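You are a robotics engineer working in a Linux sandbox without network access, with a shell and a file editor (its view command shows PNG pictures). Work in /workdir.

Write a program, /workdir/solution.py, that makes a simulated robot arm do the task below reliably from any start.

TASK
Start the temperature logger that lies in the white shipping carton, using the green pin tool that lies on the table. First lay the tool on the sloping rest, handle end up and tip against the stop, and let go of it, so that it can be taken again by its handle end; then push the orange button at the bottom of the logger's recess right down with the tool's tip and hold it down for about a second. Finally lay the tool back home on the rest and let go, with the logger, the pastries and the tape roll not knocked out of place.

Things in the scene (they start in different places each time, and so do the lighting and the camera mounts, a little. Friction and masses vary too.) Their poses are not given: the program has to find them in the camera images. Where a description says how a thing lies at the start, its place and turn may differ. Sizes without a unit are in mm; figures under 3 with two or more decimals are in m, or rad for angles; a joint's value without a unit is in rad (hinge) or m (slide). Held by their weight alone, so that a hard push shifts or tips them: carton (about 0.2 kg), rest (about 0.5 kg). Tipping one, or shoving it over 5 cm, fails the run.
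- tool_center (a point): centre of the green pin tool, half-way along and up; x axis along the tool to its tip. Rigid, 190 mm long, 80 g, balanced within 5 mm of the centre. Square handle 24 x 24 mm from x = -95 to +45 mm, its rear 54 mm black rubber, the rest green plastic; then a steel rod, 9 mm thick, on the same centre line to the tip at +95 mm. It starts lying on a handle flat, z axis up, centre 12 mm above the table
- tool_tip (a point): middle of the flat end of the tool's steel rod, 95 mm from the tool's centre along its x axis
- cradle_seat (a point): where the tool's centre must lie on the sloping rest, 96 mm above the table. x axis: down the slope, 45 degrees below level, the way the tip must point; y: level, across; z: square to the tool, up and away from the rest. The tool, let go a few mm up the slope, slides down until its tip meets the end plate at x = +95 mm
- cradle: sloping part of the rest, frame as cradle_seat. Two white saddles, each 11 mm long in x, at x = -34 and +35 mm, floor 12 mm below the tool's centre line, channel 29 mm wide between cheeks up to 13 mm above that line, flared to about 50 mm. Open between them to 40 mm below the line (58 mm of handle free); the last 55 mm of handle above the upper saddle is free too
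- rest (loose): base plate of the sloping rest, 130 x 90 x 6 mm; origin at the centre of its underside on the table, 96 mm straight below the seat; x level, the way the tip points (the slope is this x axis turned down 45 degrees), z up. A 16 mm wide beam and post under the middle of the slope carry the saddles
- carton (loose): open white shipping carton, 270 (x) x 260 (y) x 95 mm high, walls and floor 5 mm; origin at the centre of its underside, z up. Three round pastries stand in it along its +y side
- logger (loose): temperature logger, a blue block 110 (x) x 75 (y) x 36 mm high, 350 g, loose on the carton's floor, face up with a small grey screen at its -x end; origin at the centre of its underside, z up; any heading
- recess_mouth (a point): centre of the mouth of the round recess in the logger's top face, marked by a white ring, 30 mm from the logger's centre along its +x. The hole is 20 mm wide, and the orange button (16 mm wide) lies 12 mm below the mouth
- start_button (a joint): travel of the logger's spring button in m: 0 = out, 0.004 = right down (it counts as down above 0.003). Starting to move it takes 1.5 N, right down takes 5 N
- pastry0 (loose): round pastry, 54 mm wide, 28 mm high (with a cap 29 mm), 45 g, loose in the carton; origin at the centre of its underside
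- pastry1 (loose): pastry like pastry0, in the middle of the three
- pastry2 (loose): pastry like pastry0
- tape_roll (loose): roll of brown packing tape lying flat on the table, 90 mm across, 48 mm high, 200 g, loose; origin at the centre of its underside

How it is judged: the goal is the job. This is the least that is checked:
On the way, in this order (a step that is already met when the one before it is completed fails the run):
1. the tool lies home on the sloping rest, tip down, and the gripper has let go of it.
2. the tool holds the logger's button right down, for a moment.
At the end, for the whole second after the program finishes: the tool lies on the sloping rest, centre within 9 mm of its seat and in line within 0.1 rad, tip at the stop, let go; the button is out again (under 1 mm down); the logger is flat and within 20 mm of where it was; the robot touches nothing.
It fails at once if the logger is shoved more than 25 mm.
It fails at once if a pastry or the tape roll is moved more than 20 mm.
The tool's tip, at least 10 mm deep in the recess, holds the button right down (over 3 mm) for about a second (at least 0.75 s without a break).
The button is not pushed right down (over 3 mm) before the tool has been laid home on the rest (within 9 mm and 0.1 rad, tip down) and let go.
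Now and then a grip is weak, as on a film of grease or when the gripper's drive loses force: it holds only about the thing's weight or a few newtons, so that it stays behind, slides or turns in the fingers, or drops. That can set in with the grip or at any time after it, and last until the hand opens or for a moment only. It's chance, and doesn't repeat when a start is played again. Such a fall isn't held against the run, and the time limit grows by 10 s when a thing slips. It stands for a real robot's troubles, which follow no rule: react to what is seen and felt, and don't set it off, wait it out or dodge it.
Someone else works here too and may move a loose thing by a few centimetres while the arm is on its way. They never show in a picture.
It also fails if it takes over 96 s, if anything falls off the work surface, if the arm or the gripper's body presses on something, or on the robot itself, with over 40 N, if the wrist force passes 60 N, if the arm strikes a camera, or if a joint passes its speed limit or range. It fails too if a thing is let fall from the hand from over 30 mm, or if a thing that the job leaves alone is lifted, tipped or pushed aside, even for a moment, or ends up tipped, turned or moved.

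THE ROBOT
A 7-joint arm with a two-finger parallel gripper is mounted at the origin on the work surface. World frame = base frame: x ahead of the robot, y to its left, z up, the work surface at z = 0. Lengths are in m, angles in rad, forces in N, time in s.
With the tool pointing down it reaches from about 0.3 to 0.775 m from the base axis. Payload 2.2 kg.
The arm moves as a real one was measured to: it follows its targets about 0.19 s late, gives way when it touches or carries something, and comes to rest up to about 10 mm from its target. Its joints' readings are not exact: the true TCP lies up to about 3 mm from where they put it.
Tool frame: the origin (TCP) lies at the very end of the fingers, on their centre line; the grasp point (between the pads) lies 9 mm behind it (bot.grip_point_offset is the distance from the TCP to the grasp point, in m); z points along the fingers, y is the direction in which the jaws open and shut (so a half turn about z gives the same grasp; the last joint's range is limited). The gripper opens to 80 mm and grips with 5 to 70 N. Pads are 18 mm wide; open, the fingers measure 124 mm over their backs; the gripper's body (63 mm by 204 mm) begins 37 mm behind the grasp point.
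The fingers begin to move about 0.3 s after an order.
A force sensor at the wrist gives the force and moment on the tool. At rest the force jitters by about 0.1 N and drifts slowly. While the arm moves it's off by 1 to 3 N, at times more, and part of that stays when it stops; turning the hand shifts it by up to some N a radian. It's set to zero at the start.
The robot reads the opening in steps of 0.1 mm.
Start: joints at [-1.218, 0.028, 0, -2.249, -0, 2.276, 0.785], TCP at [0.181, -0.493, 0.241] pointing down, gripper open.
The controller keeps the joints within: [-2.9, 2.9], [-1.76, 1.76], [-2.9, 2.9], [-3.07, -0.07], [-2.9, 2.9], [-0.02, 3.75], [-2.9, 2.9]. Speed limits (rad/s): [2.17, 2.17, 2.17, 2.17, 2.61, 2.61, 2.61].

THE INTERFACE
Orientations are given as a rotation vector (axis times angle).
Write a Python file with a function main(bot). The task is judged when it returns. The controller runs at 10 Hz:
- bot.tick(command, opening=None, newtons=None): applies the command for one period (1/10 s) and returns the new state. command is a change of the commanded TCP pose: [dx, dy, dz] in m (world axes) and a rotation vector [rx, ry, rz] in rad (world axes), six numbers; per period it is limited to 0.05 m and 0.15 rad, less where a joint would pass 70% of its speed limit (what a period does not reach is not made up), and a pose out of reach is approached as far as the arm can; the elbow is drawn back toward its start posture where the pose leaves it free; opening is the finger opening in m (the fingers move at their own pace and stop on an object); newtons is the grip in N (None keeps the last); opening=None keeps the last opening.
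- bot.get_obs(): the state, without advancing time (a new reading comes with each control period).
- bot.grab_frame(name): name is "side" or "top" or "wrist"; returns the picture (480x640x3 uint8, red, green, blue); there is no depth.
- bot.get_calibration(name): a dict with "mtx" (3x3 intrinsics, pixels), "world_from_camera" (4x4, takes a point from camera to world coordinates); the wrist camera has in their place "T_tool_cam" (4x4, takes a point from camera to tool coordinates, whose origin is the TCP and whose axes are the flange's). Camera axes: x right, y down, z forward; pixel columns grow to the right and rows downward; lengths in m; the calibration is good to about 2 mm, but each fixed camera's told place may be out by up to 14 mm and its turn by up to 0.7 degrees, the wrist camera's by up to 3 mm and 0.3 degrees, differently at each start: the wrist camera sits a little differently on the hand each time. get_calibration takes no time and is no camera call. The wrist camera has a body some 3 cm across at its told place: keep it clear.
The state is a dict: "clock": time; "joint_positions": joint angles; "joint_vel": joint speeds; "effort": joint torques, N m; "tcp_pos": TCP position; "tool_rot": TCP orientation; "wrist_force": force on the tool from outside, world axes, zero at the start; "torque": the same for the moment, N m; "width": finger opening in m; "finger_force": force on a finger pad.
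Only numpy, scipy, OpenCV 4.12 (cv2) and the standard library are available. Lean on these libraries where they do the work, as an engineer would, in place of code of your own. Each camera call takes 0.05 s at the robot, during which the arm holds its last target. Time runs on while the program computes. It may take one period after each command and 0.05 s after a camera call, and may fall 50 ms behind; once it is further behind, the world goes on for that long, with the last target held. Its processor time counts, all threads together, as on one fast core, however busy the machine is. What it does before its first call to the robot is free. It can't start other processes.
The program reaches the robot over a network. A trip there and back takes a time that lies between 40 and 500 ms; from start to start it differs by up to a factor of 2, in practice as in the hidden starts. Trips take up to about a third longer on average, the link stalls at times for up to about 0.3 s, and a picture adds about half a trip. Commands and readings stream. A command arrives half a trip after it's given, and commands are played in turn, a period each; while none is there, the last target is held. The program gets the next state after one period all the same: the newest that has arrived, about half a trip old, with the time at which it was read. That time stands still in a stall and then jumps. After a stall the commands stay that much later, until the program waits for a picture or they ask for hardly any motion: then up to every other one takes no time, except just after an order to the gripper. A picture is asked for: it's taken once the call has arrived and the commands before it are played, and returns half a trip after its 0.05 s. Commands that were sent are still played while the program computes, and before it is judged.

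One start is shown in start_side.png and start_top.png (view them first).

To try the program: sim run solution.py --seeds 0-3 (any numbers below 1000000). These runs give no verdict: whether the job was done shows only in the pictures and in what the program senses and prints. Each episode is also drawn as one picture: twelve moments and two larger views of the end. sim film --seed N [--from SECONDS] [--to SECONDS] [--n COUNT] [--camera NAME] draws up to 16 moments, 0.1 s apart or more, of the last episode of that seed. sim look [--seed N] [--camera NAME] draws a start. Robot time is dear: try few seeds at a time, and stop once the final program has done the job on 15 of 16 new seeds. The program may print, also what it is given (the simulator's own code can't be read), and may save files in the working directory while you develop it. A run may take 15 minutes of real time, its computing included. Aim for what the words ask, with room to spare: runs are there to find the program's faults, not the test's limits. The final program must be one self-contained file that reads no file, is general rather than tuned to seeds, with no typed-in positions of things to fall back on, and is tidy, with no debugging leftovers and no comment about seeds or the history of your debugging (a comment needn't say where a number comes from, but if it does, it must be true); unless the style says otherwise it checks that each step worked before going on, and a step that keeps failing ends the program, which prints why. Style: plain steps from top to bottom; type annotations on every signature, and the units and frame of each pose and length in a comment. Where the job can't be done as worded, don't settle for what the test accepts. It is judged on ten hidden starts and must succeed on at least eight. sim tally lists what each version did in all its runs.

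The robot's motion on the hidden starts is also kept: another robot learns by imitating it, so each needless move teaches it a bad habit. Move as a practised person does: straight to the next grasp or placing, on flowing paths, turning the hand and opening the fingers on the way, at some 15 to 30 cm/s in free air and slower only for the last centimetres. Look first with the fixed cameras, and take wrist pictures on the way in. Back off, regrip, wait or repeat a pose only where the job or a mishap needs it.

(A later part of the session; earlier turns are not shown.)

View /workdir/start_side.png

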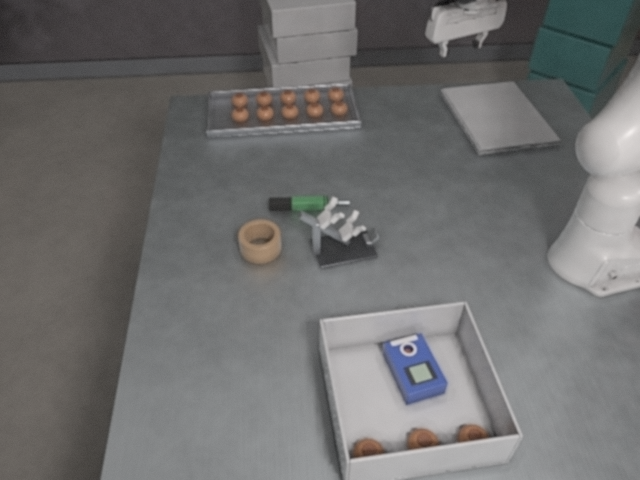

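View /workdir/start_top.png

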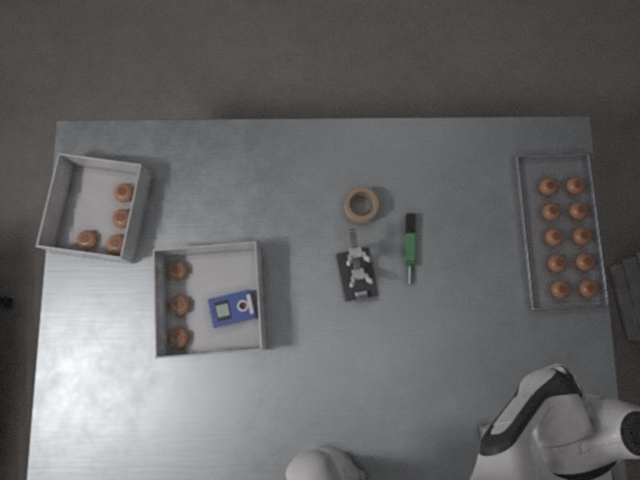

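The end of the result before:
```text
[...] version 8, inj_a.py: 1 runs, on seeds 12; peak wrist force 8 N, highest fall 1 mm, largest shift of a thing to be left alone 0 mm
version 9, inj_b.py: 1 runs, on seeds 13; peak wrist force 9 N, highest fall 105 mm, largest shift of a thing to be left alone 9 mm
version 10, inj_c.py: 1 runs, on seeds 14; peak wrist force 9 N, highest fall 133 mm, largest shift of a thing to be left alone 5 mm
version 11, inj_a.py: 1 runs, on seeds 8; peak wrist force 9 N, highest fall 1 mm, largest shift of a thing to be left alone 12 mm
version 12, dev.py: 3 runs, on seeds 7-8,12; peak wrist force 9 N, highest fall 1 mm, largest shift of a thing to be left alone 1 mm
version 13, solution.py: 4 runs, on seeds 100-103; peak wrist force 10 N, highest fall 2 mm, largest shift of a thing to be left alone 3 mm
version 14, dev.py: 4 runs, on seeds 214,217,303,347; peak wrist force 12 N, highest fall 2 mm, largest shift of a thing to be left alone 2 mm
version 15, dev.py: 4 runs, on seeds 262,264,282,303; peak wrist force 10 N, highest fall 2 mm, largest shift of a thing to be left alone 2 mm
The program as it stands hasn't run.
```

```bash
cd /workdir && sed -n 300,570p solution.py
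```

```bash
cd /workdir && sed -n 570,826p solution.py
```

```bash
cd /workdir && python off20.py | grep -v ' fit '; python off18.py | grep -v ' fit '; cat off19.py off15.py
```

```text
    radius = np.hypot(*np.mgrid[-16:17, -16:17]) * step
    ring, around = (radius > 0.032) & (radius < 0.045), (radius > 0.054) | (radius < 0.016)
    brown = np.clip(view.share("brown", grid) / 0.15, 0, 1)
    score = cv2.filter2D(brown, -1, ring / ring.sum() - around / around.sum(), borderType=cv2.BORDER_CONSTANT)
    if score.max() < 0.5:
        raise Mishap("the tape roll is not in sight")
    return pose(*grid.reshape(-1, 3)[score.argmax(), :2])


def spot_mouth(view: View, centre: Sequence[float], half: Sequence[float]) -> Array:
    """Rough pose of the recess's mouth within an area (m, world): a white ring on the blue logger."""
    grid = level_grid(centre, half, MOUTH_HEIGHT, 0.003)
    logger = coloured_blob(view, "blue", grid, 1e-3, "logger")
    step = 0.001
    grid = level_grid(logger.mean(axis=0), (0.09, 0.09), MOUTH_HEIGHT, step)
    pale = np.log(view.plan("pale", grid) + 8)
    # A point scores by how much paler the ring around it is than what lies inside and outside.
    scores = []
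    for direction in circle(1 / step)[::2]:
        inner, ring, outer = [np.roll(pale, np.round(-r * direction).astype(int), axis=(1, 0))
                              for r in (0.007, 0.0125, 0.018)]
        scores.append(np.clip(np.nan_to_num(np.minimum(ring - inner, ring - outer)), -0.1, 0.4))
    score = np.mean(scores, axis=0)
    if score.max() < 0.06:
        raise Mishap("the logger's white ring is not in sight")
    return pose(*grid.reshape(-1, 3)[score.argmax()])


def spot_rest(view: View, grid: Array, headings: Array, ignore: Array, possible: Array) -> Array:
    """Rough pose of the rest, from the outline of its dark plate.

    The `possible` points of the grid (m, world) and the headings (rad) are searched; what the
    picture shows at the points in `ignore` is left out.
    """
    step = grid[0, 1, 0] - grid[0, 0, 0]
    level = np.where(ignore, np.nan, np.log(view.plan("light", grid)))
    slopes = np.nan_to_num([cv2.Sobel(level, -1, 1, 0), cv2.Sobel(level, -1, 0, 1)]) / 8
    slopes /= np.hypot(*slopes) + 0.05
    darkest = cv2.erode(np.nan_to_num(level, nan=9), np.ones((5, 5)))
    slopes *= np.clip((np.nanpercentile(level, 75) - darkest) / 0.4, 0, 1)  # only what is darker than the table
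    # In glare only the plate's thin sides stay dark, so a step to darker counts whatever lies beyond it.
    falls = [(np.maximum(sign * slope, 0), sign, axis) for slope, axis in zip(slopes, [(1, 0), (0, 1)])
             for sign in (1, -1)]
    size = int(0.085 / step)
    best_score, best = 0.0, np.eye(4)
    for yaw in headings:
        plate = np.zeros((2 * size + 1, 2 * size + 1), np.float32)
        corners = PLATE @ pose(yaw=yaw)[:2, :2].T / step + size
        cv2.fillConvexPoly(plate, np.round(corners * 16).astype(np.int32), 1, shift=4)
        score = sum(cv2.filter2D(fall, -1, np.maximum(-sign * cv2.Sobel(plate, -1, *axis), 0),
                                 borderType=cv2.BORDER_CONSTANT) for fall, sign, axis in falls)
        score *= possible * step / (8 * 0.44)  # as a share of the plate's outline
        if score.max() > best_score:
            best_score, best = score.max(), pose(*grid.reshape(-1, 3)[score.argmax(), :2], 0, yaw)
    if best_score < 0.2:
        raise Mishap("the rest is not in sight")
    return best


def find_edges(view: View, patch: Patch, frame: Array, blockers: Sequence[Box], reach: int) -> tuple[Array, ...]:
    """Match a patch's outline, at pose `frame`, to edges within `reach` pixels across it.

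    For each outline point in sight, returns the point (m, patch frame), its edge pixel, the
    outline's normal in the picture, whether an edge was found, and whether the outline runs along x.
    """
    points, along = patch.outline(apply(inv(frame), view.camera[:3, 3]))
    world = apply(frame, points)
    pixels = view.project(world)
    size = view.channels["light"].shape[::-1]
    seen = np.all((pixels > 4) & (pixels < np.subtract(size, 5)), axis=1)
    seen &= ~view.hidden(world, [*blockers, *placed(frame, patch.covers)])
    points, along, pixels = points[seen], along[seen], pixels[seen]
    lengthwise = np.abs(along[:, 0]) > 0.7 * norm(along, axis=1)
    if not seen.any():
        return points, pixels, pixels, lengthwise, lengthwise
    tangents = view.project(apply(frame, points + 0.01 * along)) - pixels
    normals = tangents[:, ::-1] * [-1, 1] / (norm(tangents, axis=1, keepdims=True) + 1e-9)

    offsets = np.arange(-reach - 2, reach + 3.0)
    lines = pixels[:, None] + offsets[:, None] * normals[:, None]
    profiles = view.sample(patch.colour, lines)
    falls = np.nan_to_num(profiles[:, :-2] - profiles[:, 2:])
    if patch.colour == "rgb":
        falls = norm(falls, axis=2) / np.sqrt(3)
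    blur = max(0.3, reach / 5 - 0.5)  # pixels: a wide search heeds only the coarse shape
    falls = gaussian_filter1d(falls, blur, axis=1) * max(1, blur)
    peak = 1 + (falls * np.exp(-0.5 * (offsets[1:-1] / reach) ** 2))[:, 1:-1].argmax(axis=1)
    before, top, after = (falls[np.arange(len(points)), peak + k] for k in (-1, 0, 1))
    shift = offsets[peak + 1] + np.clip(0.5 * (after - before) / np.maximum(2 * top - before - after, 1e-3), -1, 1)
    found = top > 0.05 * (np.nanmean(view.sample("light", lines), axis=1) + 20)
    return points, pixels + shift[:, None] * normals, normals, found, lengthwise


def fit(view: View, stages: Sequence[tuple[Sequence[Patch], float]], guess: Array, spread: Sequence[float],
        blockers: Sequence[Box]) -> tuple[Array, float]:
    """Refine a pose so that outlines lie on the picture's edges, in (patches, reach in m) stages.

    `spread` says how far the guess may be out: x, y, z (m), yaw, pitch, roll (rad), in its own
    frame. Returns the pose and its support: the share of the outline that lies on edges, taking
    the worse of its lengthwise and crosswise parts.
    """
    pixels_per_metre = view.matrix[0, 0] / norm(guess[:3, 3] - view.camera[:3, 3])
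    change = np.zeros(6)  # in units of the spread
    for patches, metres in stages:
        reach = int(np.clip(round(metres * pixels_per_metre), 2, 50))
        matches = [find_edges(view, patch, guess @ pose(*(change * spread)), blockers, reach) for patch in patches]
        points, pixels, normals, found, lengthwise = map(np.concatenate, zip(*matches))
        if found.sum() < 12:
            return guess, 0.0

        def gaps(trial: Array) -> Array:  # pixels, across the outline
            return ((view.project(apply(guess @ pose(*(trial * spread)), points)) - pixels) * normals).sum(axis=1)

        def misfit(trial: Array) -> Array:
            softened = np.arcsinh(gaps(trial)[found] / max(0.7, reach / 6))  # stray edges count for little
            return np.r_[0.3 * softened, trial]

        change = least_squares(misfit, change, max_nfev=8).x
    on_edge = found & (np.abs(gaps(change)) < 1.5)
    support = min(on_edge[part].sum() / max(part.sum(), 18) for part in (lengthwise, ~lengthwise))
    return guess @ pose(*(change * spread)), float(support)


# ----------------------------------------------------------------------------------------- arm

# Modified Denavit-Hartenberg table of the arm: a (m), d (m), alpha (rad).
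LINKS = [(0, 0.333, 0), (0, 0, -np.pi / 2), (0, 0.316, np.pi / 2), (0.0825, 0, np.pi / 2),
         (-0.0825, 0.384, -np.pi / 2), (0, 0, np.pi / 2), (0.088, 0, np.pi / 2)]
LINK_POSES = [pose(x=a, roll=alpha) @ pose(z=d) for a, d, alpha in LINKS]
HAND_ON_LAST_LINK = pose(z=0.2192, yaw=-np.pi / 4)
# Lowest and highest joint angles (rad) that plans keep to: the elbow bent and not swung far, or less so at need.
EASY_POSTURES = ([-2.8, -1.6, -0.25, -2.95, -2.0, 0.2, -2.86], [2.8, 1.6, 0.25, -0.7, 2.0, 3.55, 2.3])
STRETCHED_POSTURES = ([-2.8, -1.6, -0.6, -3.02, -2.0, 0.2, -2.88], [2.8, 1.6, 0.6, -0.4, 2.0, 3.65, 2.3])

PERIOD = 0.1  # s
PICTURE_AGE = 0.08  # s by which a picture is older than the state that arrives with it
FAST, NEAR, SLOW = 0.26, 0.12, 0.04  # m/s: in free air, on the way in, over the last centimetres
SPIN_SPEED, TILT_SPEED = 1.35, 0.9  # rad/s
GRIP_FORCE = 50.0  # N
PALM_DOWN = pose(roll=np.pi)


def hand_pose(joints: Array) -> Array:
    """The hand's pose at the given joint angles (rad)."""
    frame = np.eye(4)
    for link, c, s in zip(LINK_POSES, np.cos(joints), np.sin(joints)):
        frame = frame @ link @ [[c, -s, 0, 0], [s, c, 0, 0], [0, 0, 1, 0], [0, 0, 0, 1]]
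    return frame @ HAND_ON_LAST_LINK


def bearing(frame: Array) -> float:
    """Direction of a pose's origin from the robot's base (rad, about the world's z)."""
    return float(np.arctan2(frame[1, 3], frame[0, 3]))


def coordinates(hand: Array) -> Array:
    """A hand pose as x, y, z (m, world), yaw, pitch, roll (rad, zero when pointing down).

    The yaw is counted so that moving linearly in these numbers never winds the last joint
    through its stop.
    """
    yaw, pitch, roll = Rotation.from_matrix((hand @ PALM_DOWN)[:3, :3]).as_euler("ZYX")
    lowest = bearing(hand) - 2.0
    return np.r_[hand[:3, 3], lowest + (yaw - lowest) % (2 * np.pi), pitch, roll]


def reachable(hand: Array, postures: Sequence[Sequence[float]]) -> bool:
    """Whether the arm can take this hand pose within the given lowest and highest joint angles (rad)."""
    def misfit(joints: Array) -> Array:
        error = hand_pose(joints) - hand
        return np.r_[error[:3, 3], 0.2 * error[:3, :3].ravel(), 0.001 * joints[2]]

    last = np.clip(np.pi / 4 + bearing(hand) - coordinates(hand)[3], -2.8, 2.2)
    start = [bearing(hand), 0.4, 0, -2.0, 0, 2.4, last]
    return bool(norm(least_squares(misfit, start, bounds=postures, max_nfev=15).fun) < 0.002)


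class Arm:
    """Moves the hand along smooth paths, trimming away the arm's sag as it goes."""

    def __init__(self, bot: Any) -> None:
        self.bot = bot
        self.state = bot.get_obs()
        self.commanded = self.hand()  # pose that the controller has been given
        self.goal = self.hand()  # pose that the hand should have
        self.recent = deque([self.goal] * 6, maxlen=6)  # the last goals, oldest first
        self.trim = np.zeros(6)  # commanded less goal: m and rad, world axes
        self.error = np.zeros(6)  # goal less measured: m and rad, world axes
        self.mount = np.array(bot.get_calibration("wrist")["T_tool_cam"])  # camera in the hand frame
        self.held: Array | None = None  # pose of the tool in the hand frame
        self.grip_force = GRIP_FORCE

    def hand(self) -> Array:
        """The hand's measured pose."""
        return hand_pose(self.state["joint_positions"])

    def step(self, goal: Array, opening: float | None = None, trimming: bool = True) -> None:
        """Command the hand to a pose, and the fingers to an opening (m), for one period."""
        target = goal.copy()
        target[:3, :3] = Rotation.from_rotvec(self.trim[3:]).as_matrix() @ goal[:3, :3]
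        target[:3, 3] += self.trim[:3]
        change = np.r_[target[:3, 3] - self.commanded[:3, 3], turn_between(self.commanded, target)]
        before = self.state["clock"]
        self.state = self.bot.tick(change, opening=opening, newtons=self.grip_force)
        self.commanded, self.goal = target, goal
        self.recent.append(goal)
        if self.held is not None and self.state["width"] < HANDLE - 0.006:
            self.held = None
            raise Mishap("the tool slipped out of the fingers")

        # The reading shows the goal of two to five periods ago: lagging by that much is no error.
        hand = self.hand()
        focus = np.zeros(3) if self.held is None else self.held[:3, 3]  # m, hand frame: the point that matters
        old, new = (np.r_[apply(past, focus) - apply(hand, focus), turn_between(hand, past)]
                    for past in (self.recent[0], self.recent[3]))
        weights = np.array([1, 1, 1, 0.15, 0.15, 0.15]) ** 2
        travel = new - old
        squared = travel @ (weights * travel)
        self.error = old + np.clip(-old @ (weights * travel) / (squared + 1e-12), 0, 1) * travel
        if trimming and self.state["clock"] > before:
            speed = np.sqrt(squared) / (3 * PERIOD)
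            self.trim += np.interp(speed, [1.5 * SLOW, NEAR, FAST], [0.24, 0.12, 0.02]) * self.error

    def path(self, legs: Sequence[tuple[Array, float]]) -> Iterator[Array]:
        """Hand poses, one per period, through (pose, speed in m/s) legs with rounded corners."""
        knots = np.array([coordinates(self.goal)] + [coordinates(end) for end, _ in legs])
        durations = [max(np.hypot(norm(leg[:3]) / speed, norm(leg[4:]) / min(TILT_SPEED, 6 * speed)),
                         abs(leg[3]) / min(SPIN_SPEED, 6 * speed), 1e-3)
                     for leg, (_, speed) in zip(np.diff(knots, axis=0), legs)]
        times = np.r_[0, np.cumsum(durations)]
        samples = np.linspace(0, times[-1], int(np.ceil(times[-1] / PERIOD)) + 1)
        track = np.stack([np.interp(samples, times, column) for column in knots.T], axis=1)
        track = gaussian_filter1d(np.pad(track, ((2, 2), (0, 0)), "edge"), 1.3, axis=0, mode="nearest", radius=2)
        return (pose(*row) @ PALM_DOWN for row in track[1:])

    def move(self, legs: Sequence[tuple[Array, float]], opening: float | None = None,
             stop: Callable[[], bool] = lambda: False, trimming: bool = True) -> bool:
        """Follow the legs; False if `stop` cut the move short, in which case the hand stops pushing."""
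        for goal in self.path(legs):
            self.step(goal, opening, trimming)
            if stop():
                self.stop_pushing()
                return False
        return True

    def settle(self, done: Callable[[], bool]) -> None:
        """Give the lagging arm up to a second to arrive."""
        for _ in range(10):
            if not done():
                self.step(self.goal)

    def stop_pushing(self) -> None:
        """Make the hand's measured pose its goal."""
        self.step(self.hand(), trimming=False)
        self.recent.extend([self.goal] * 6)

    def force_from_now(self) -> Callable[[], Array]:
        """A gauge of the wrist force (N, world axes) that reads zero now."""
        zero = np.array(self.state["wrist_force"])
        return lambda: self.state["wrist_force"] - zero

    def close(self) -> None:
        """Close the fingers until they stop."""
        widths = deque(maxlen=2)  # m: the last two readings
        for count in range(25):
            before = self.state["clock"]
            self.step(self.goal, 0.0, trimming=count < 5)
            if self.state["clock"] > before:
                widths.append(self.state["width"])
            if len(widths) == 2 and widths[1] < HANDLE + 0.005 and np.ptp(widths) < 0.0005:
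                return
```

```text
                return

    def close_on(self, tool: Array) -> None:
        """Get a firm hold on the tool, which lies at the given pose."""
        for _ in range(TRIES):
            self.close()
            if abs(self.state["width"] - HANDLE) > 0.004:
                raise Mishap("the fingers missed the handle")
            if self.state["finger_force"] > GRIP_FORCE / 3:
                break
            print("the grip is weak")
            self.open(HANDLE + 0.016)
        else:
            raise Mishap("the fingers get no firm hold on the handle")
        self.held = inv(self.hand()) @ tool
        # The pads centre the handle and square it up, whatever way it lay.
        self.held = pose(self.held[0, 3], 0, self.held[2, 3], pitch=np.arctan2(-self.held[2, 0], self.held[0, 0]),
                         roll=0 if self.held[1, 1] > 0 else np.pi)

    def open(self, opening: float) -> None:
        """Let go: start the fingers towards an opening (m) and wait until they are off the handle."""
        self.held = None
        for _ in range(20):
            self.step(self.goal, opening, trimming=False)
            if self.state["width"] > HANDLE + 0.006:
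                self.grip_force = GRIP_FORCE
                return
        raise Mishap("the fingers do not open")

    def look_fixed(self, name: str) -> View:
        """Take a picture with a fixed camera."""
        calibration = self.bot.get_calibration(name)
        return View.of(self.bot.grab_frame(name), calibration["mtx"], calibration["world_from_camera"])

    def look(self, wait: int = 2) -> View:
        """Take a wrist picture, after `wait` periods in which the lagging arm catches up."""
        for _ in range(wait):
            self.step(self.goal)
        before = self.state
        image = self.bot.grab_frame("wrist")
        self.state = self.bot.get_obs()
        self.recent.extend([self.goal] * 2)
        joints = self.state["joint_positions"]
        if self.state["clock"] - before["clock"] > PICTURE_AGE:
            history = [(before[key], self.state[key]) for key in ("clock", "joint_positions", "joint_vel")]
            joints = CubicHermiteSpline(*history)(self.state["clock"] - PICTURE_AGE)
        return View.of(image, self.bot.get_calibration("wrist")["mtx"], hand_pose(joints) @ self.mount)

    def hand_in(self, view: View) -> Array:
        """The hand's pose when a wrist picture was taken."""
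        return view.camera @ inv(self.mount)

    def fingers_in(self, view: View) -> list[Box]:
        """The fingers (world frame) when a wrist picture was taken."""
        return placed(self.hand_in(view), finger_boxes(self.state["width"]))


# ------------------------------------------------------------------------------ finding things

WORK_AREA = ((0.58, -0.05), (0.38, 0.52))  # centre and half sizes of the searched part of the table (m, world)
FAIR_FIT, GOOD_FIT = 0.45, 0.62  # shares of an outline that lie on edges


@dataclass
class Scene:
    """Latest known poses (world frame)."""
    tool: Array
    rest: Array
    mouth: Array
    tape: Array
    free_place: Array  # where the tool has lain on the table

    def obstacles(self) -> list[Box]:
        """The rest and the tape roll (world frame)."""
        return placed(self.rest, REST_BOXES) + placed(self.tape, TAPE_BOXES)

    def tool_is_home(self) -> bool:
        """Whether the tool lies in its seat, tip at the stop."""
        seat = self.rest @ SEAT
        return norm(self.tool[:3, 3] - seat[:3, 3]) < 0.007 and self.tool[:3, 0] @ seat[:3, 0] > np.cos(0.085)


def survey(arm: Arm) -> Scene:
    """Find everything roughly in the top camera."""
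    view = arm.look_fixed("top")
    mouth = spot_mouth(view, *WORK_AREA)
    grid = level_grid(*WORK_AREA, 0.006, 0.005)
    on_logger = norm(grid[..., :2] - mouth[:2, 3], axis=2) < 0.11
    rest = spot_rest(view, grid, np.radians(np.arange(145, 216, 5)), on_logger, ~on_logger)
    tool = spot_tool(view, *WORK_AREA)
    return Scene(tool, rest, mouth, spot_tape(view, *WORK_AREA), tool)


def measure_rest(arm: Arm, view: View, rough: Array, tool: Array) -> Array:
    """The rest's pose from a wrist picture, given a rough one and the pose of the tool in front of it."""
    grid = level_grid(rough[:2, 3], (0.14, 0.14), 0.006, 0.004)
    blockers = arm.fingers_in(view) + placed(tool, TOOL_BOXES)
    hidden = view.hidden(grid.reshape(-1, 3), blockers, 0.003).reshape(grid.shape[:2])
    near = norm(grid[..., :2] - rough[:2, 3], axis=2) < 0.065
    guess = spot_rest(view, grid, heading(rough) + np.radians(np.arange(-20, 21, 4)), hidden, near)
    rest, support = fit(view, REST_STAGES, guess, (0.01, 0.01, 0.003, 0.1, 0.008, 0.008), blockers)
    if support < FAIR_FIT:
        raise Mishap("the rest cannot be made out")
    # The rest stands level, so a tilt is an error in the hand's reading, which also skews the way to the seat.
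    way = (rest @ SEAT)[:3, 3] - tool[:3, 3]
    return pose(*((pose(yaw=heading(rest)) @ inv(rest))[:3, :3] @ way - way)) @ rest


def fit_tool(view: View, guesses: Iterable[tuple[Array, Sequence[float]]], blockers: Sequence[Box]) -> Array:
    """The tool's pose in a wrist picture, from the first (guess, spread) if that fits well, else from the best."""
    fits = []
    for guess, spread in guesses:
        fits.append(fit(view, TOOL_STAGES, guess, spread, blockers))
        if fits[0][1] > GOOD_FIT:
            break
    tool, support = max(fits, key=lambda entry: entry[1])
    if support < FAIR_FIT:
        raise Mishap("the tool cannot be made out")
    return tool


def measure_loose_tool(arm: Arm, view: View, scene: Scene) -> Array:
    """The pose of the tool, lying flat or leaning on something, from a wrist picture."""
    area = (view.camera[:2, 3], (0.3, 0.3))

    def guesses() -> Iterator[tuple[Array, Sequence[float]]]:
        yield spot_tool(view, *area), (0.02, 0.02, 0.002, 0.1, 0.005, 0.005)
        loose = (0.02, 0.02, 0.02, 0.2, 0.2, 0.15)
        yield scene.tool, loose
        for pitch in (0, 0.3, -0.3, 0.7, -0.7, 1.1):
            level = spot_tool(view, *area, 0.015 + 0.095 * abs(np.sin(pitch)))
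            for yaw in (0, np.pi):
                yield level @ pose(yaw=yaw, pitch=pitch), loose

    return fit_tool(view, guesses(), arm.fingers_in(view) + placed(scene.rest, SADDLE_BOXES))


def measure_seated_tool(arm: Arm, view: View, scene: Scene) -> None:
    """Update the poses of the rest and of the tool on it from a wrist picture."""
    scene.rest = measure_rest(arm, view, scene.rest, scene.rest @ SEAT)
    guesses = [(scene.rest @ SEAT @ pose(x=x), (0.01, 0.005, 0.001, 0.05, 0.005, 0.02)) for x in (0, -0.007)]
    scene.tool = fit_tool(view, guesses, arm.fingers_in(view) + placed(scene.rest, SADDLE_BOXES))


def measure_grip(arm: Arm, view: View, most_turn: float) -> Array:
    """Update the tool's pose in the hand from a wrist picture, and return its pose in the world.

    It must not have turned by more than `most_turn` (rad), nor slid far, since it was last seen.
    """
    hand, before = arm.hand_in(view), arm.held
    guesses = [(hand @ before @ pose(x=x), (0.01, 0.002, 0.005, 0.015, 0.1, 0.01)) for x in (0, 0.012, -0.012)]
    tool = fit_tool(view, guesses, arm.fingers_in(view))
    arm.held = inv(hand) @ tool
    if norm(turn_between(before, arm.held)) > most_turn or norm((arm.held @ inv(before))[:3, 3]) > 0.013:
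        raise Mishap("the tool has shifted in the fingers")
    return tool


def measure_mouth(arm: Arm, view: View, rough: Array, tool: Array) -> Array:
    """The mouth's pose from a wrist picture, given a rough one and the pose of the tool in front of it."""
    guess = spot_mouth(view, rough[:2, 3], (0.13, 0.13))
    mouth, support = fit(view, RING_STAGES, guess, (0.005, 0.005, 0.002, 1e-4, 1e-4, 1e-4),
                         arm.fingers_in(view) + placed(tool, TOOL_BOXES))
    if support < FAIR_FIT:
        raise Mishap("the logger's white ring cannot be made out")
    return mouth


# --------------------------------------------------------------------------------------- steps

OPENING = 0.060  # m, on the way to and from the handle
MIDDLE, END = 0.008, -0.070  # m, tool frame: where the pads take the handle, between or above the saddles
STAND_OFF = 0.11  # m: how far short of its grasp the hand is while the loose tool is looked at
HOVER = (-0.035, 0.072)  # m, seat frame: x and z of the tool while the rest is looked at
CARRY_HEIGHT = 0.295  # m, world: at this hand height even a dangling tool clears the rest and the carton


def grip(arm: Arm, along: float, above: float, angle: float, camera_ahead: bool = True) -> Array:
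    """A hand pose in the tool's frame.

    The pads take the handle at x = `along`, z = `above` (m), the fingers make `angle` (rad) with
    the tool's axis, and the camera is on the side of the tip or of the handle's end.
    """
    return (pose(x=along, z=above, pitch=angle - np.pi / 2) @ pose(yaw=0 if camera_ahead else np.pi)
            @ PALM_DOWN @ pose(z=arm.bot.grip_point_offset))


def end_grip(arm: Arm) -> Array:
    """The grip for pressing (tool frame): slanted so that the wrist camera sees the tip."""
    return grip(arm, END, 0, np.radians(30))


HAND_POINTS = np.vstack([box.grid(0.02) for box in HAND_BOXES])  # m, hand frame
FINGER_POINTS = np.vstack([box.grid(0.008) for box in finger_boxes(OPENING)])  # m, hand frame


def clearance(scene: Scene, hand: Array) -> float:
    """Gap (m) between the things around and the open hand, as it comes in to this pose and rises from it."""
    sweep = [hand] + [moved for way in (0.025, 0.05) for moved in (hand @ pose(z=-way), pose(z=way) @ hand)]
    body, fingers = (np.vstack([apply(frame, points) for frame in sweep]) for points in (HAND_POINTS, FINGER_POINTS))
    around_logger = Box(at_height(scene.mouth, 0), np.array([0.13, 0.13, CARTON_HEIGHT]))
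    whole = np.vstack([body, fingers])
    return min(body[:, 2].min(), around_logger.distance(body), *(box.distance(whole) for box in scene.obstacles()))


def stand_off(hand: Array, back: float) -> Array:
    """The hand pose STAND_OFF short of the given one: `back` (m) along the fingers and the rest straight up."""
    return pose(z=STAND_OFF - back) @ hand @ pose(z=-back)


def choose_grip(arm: Arm, scene: Scene) -> tuple[Array, float] | None:
    """The best grip (tool frame) for the loose tool that is clear of things and suits the rest too, if any.

    With it comes the length (m) of the way in along the fingers that the arm can reach.
    """
    options = []
    for along, angles, extra_cost in [(MIDDLE, (52, 60, 70, 80, 90), 0), (END, (45, 60, 75, 90), 3)]:
        for camera_ahead, degrees in product((True, False), angles):
            option = grip(arm, along, 0.005, np.radians(degrees), camera_ahead)
            gap = clearance(scene, scene.tool @ option)
            cost = extra_cost + 2 * (not camera_ahead) + abs(degrees - 62) / 20 + 300 * max(0, 0.02 - gap)
            if gap > 0.008:
                options.append((cost, option))
    options.sort(key=lambda entry: entry[0])
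    seat = scene.rest @ SEAT
    demands = [(EASY_POSTURES, STAND_OFF), (STRETCHED_POSTURES, STAND_OFF), (STRETCHED_POSTURES, 0.02)]
    for (postures, back), (_, option) in product(demands, options):
        hands = [stand_off(scene.tool @ option, back), seat @ option,
                 seat @ pose(x=HOVER[0], z=HOVER[1]) @ option, scene.tool @ option @ pose(z=-back / 2)]
        if all(reachable(hand, postures) for hand in hands):
            return option, back
    return None


def approach(arm: Arm, scene: Scene, place: Array, back: float) -> bool:
    """Bring the open hand to a place (tool frame) at the loose tool, the last `back` (m) along the fingers.

    The tool and, if it is near, the rest are measured on the way in. False if they rule the place out.
    """
    hover = stand_off(scene.tool @ place, back)
    arch = min(0.05, 0.3 * norm(hover[:2, 3] - arm.goal[:2, 3]) + 0.05 * norm(turn_between(arm.goal, hover)))  # m
    arm.move([(pose(z=arch) @ hover, FAST), (hover, NEAR * 1.4)], OPENING)
    view = arm.look()
    scene.tool = measure_loose_tool(arm, view, scene)
    if norm(scene.tool[:2, 3] - scene.rest[:2, 3]) < 0.19:
        with suppress(Mishap):  # out of the picture, the rest keeps its last known pose
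            scene.rest = measure_rest(arm, view, scene.rest, scene.tool)

    hand = scene.tool @ place
    if hover[:3, 0] @ hand[:3, 0] < 0.7 or clearance(scene, hand) < 0.005:
        print("seen from close by, the tool needs another approach")
        return False
    force = arm.force_from_now()
    legs = [(hand @ pose(z=-min(back, 0.06)), NEAR * 1.3), (hand @ pose(z=-0.015), NEAR), (hand, SLOW)]
    if not arm.move(legs, stop=lambda: norm(force()) > 8):
        raise Mishap("the hand met something on its way to the tool")
    return True
```

```text
old sup [0.26 0.58 0.6  0.76 0.85] dy [-0.6  -0.29  0.    0.1   0.14] dz [-0.14 -0.06  0.    0.42  4.71] 
  glare [0.44 0.46 0.44 0.46 0.61 0.62 0.65 0.63 0.58 0.58 0.58 0.59 0.6  0.6  0.6  0.6  0.62 0.62 0.62 0.62 0.83 0.83 0.83 0.83]
rgbflare sup [0.37 0.64 0.68 0.77 0.87] dy [-0.64 -0.49  0.    0.88  1.7 ] dz [-1.63 -0.44  0.    5.12  5.48] 
  glare [0.76 0.76 0.76 0.76 0.75 0.75 0.75 0.75 0.73 0.73 0.73 0.73 0.77 0.76 0.76 0.76 0.77 0.77 0.77 0.76 0.83 0.83 0.83 0.83]
mix sup [0.37 0.73 0.75 0.83 0.87] dy [-0.63 -0.49  0.    0.18  0.83] dz [-0.97 -0.42 -0.    0.44  4.59] 
  glare [0.78 0.76 0.78 0.78 0.75 0.75 0.75 0.75 0.73 0.73 0.74 0.73 0.76 0.76 0.76 0.76 0.77 0.77 0.77 0.77 0.83 0.83 0.83 0.83]
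mix2 sup [0.37 0.54 0.63 0.76 0.86] dy [-0.6  -0.49  0.    0.97  1.78] dz [-1.69 -0.45  0.02  5.35  7.93] 
  glare [0.76 0.76 0.76 0.76 0.75 0.75 0.75 0.74 0.69 0.73 0.69 0.73 0.76 0.77 0.76 0.76 0.76 0.63 0.66 0.77 0.85 0.83 0.83 0.85]
1262.6 11  [-5.4 -1.5 -8.2 -1.8 -4.6 -1.4 -4.4 -1.4 -4.4 -1.4 -8.2 -1.8] ['0.72', '0.61', '0.9', '0.93', '0.93', '0.61']
1287.6 17  [ nan  nan -3.8 -5.4  nan  nan  nan  nan  nan  nan  nan  nan] ['0.27', '0.46', '0.27', '0.44', '0.13', '0.21']
1287.6 20  [ nan  nan  nan  nan  nan  nan  nan  nan  nan  nan  nan  nan] ['0.2', '0.17', '0.12', '0.12', '0.12', '0.12']
1287.6 21  [ nan  nan  nan  nan  nan  nan  nan  nan  nan  nan  nan  nan] ['0.2', '0.2', '0.2', '0.14', '0.08', '0.19']
1287.6 35  [-0.1  0.1 -0.1  0.1 -0.1  0.1  nan  nan  nan  nan  nan  nan] ['0.6', '0.6', '0.6', '0.19', '0.18', '0.17']
1287.6 36  [ nan  nan  nan  nan  nan  nan  nan  nan  nan  nan  nan  nan] ['0.13', '0.1', '0.1', '0.12', '0.11', '0.11']
69 [ 0.1  0.2  0.8  0.8] 0.08091301455797102
import pickle,numpy as np,solution as S,cv2
from off9 import view
ims=[]
for f,d,p,T,r in pickle.load(open('cases.pkl','rb')):
    if f=='1287.6' and p[3]['clock']<37 and len(ims)<4:
        a,v=view(d,p);g=S.level_grid(r[:2,3],(.14,.14),.006,.001);im=np.nan_to_num(v.plan('light',g)).clip(0,255).astype(np.uint8);im=cv2.cvtColor(im,8)
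        cv2.polylines(im,[np.round((S.apply(r,np.c_[S.PLATE,np.zeros(4)])[:,:2]-g[0,0,:2])*1e3).astype(np.int32)],True,(0,255,0))
        grid=S.level_grid(r[:2,3],(.14,.14),.006,.004);bl=a.fingers_in(v)+S.placed(T,S.TOOL_BOXES);hid=v.hidden(grid.reshape(-1,3),bl,.003).reshape(grid.shape[:2])
        q=S.spot_rest(v,grid,S.heading(r)+np.radians(np.arange(-20,21,4)),hid,S.norm(grid[...,:2]-r[:2,3],axis=2)<.065)
        cv2.polylines(im,[np.round((S.apply(q,np.c_[S.PLATE,np.zeros(4)])[:,:2]-g[0,0,:2])*1e3).astype(np.int32)],True,(0,0,255))
        ims.append(cv2.resize(im,None,fx=1.6,fy=1.6))
cv2.imwrite('pics/b.png',np.hstack(ims))
import pickle,glob,numpy as np,solution as S,dbg,io,contextlib,re
from off9 import view
np.set_printoptions(precision=1,suppress=True,linewidth=200,sign=' ',floatmode='fixed')
keep=[]
for f in sorted(glob.glob('data/r*.pkl')):
    d=pickle.load(open(f,'rb'));P=d['pics'];c=d['cal']['top'];o=io.StringIO()
    class A:look_fixed=staticmethod(lambda n:S.View.of(P[0][1],c['mtx'],c['world_from_camera']))
    with contextlib.redirect_stdout(io.StringIO()):
        sc=S.survey(A);a,v=view(d,P[1]);g=S.choose_grip(a,sc);c0=S.clearance(sc,sc.tool@g);t0=sc.tool;sc.tool=S.measure_loose_tool(a,v,sc);c1=S.clearance(sc,sc.tool@g)
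        a2,v2=view(d,P[2])
        try:true=S.measure_rest(a2,v2,sc.rest,a2.hand_in(v2)@S.inv(g))
        except S.Mishap:true=sc.rest
    top=sc.rest;sc.rest=true;c2=S.clearance(sc,sc.tool@g)
    with contextlib.redirect_stdout(o):
        try:r=S.measure_rest(a,v,top,sc.tool);e=(r-true)[:2,3]*1e3
        except S.Mishap as m:e=m
    print(f[12:-4],'clear top/mixed/true',np.array([c0,c1,c2])*1e3,'tool d',(t0-sc.tool)[:2,3]*1e3,'rest top err',(top-true)[:2,3]*1e3,'wrist err',e,re.findall(r'sup (\S+)',o.getvalue()))
```

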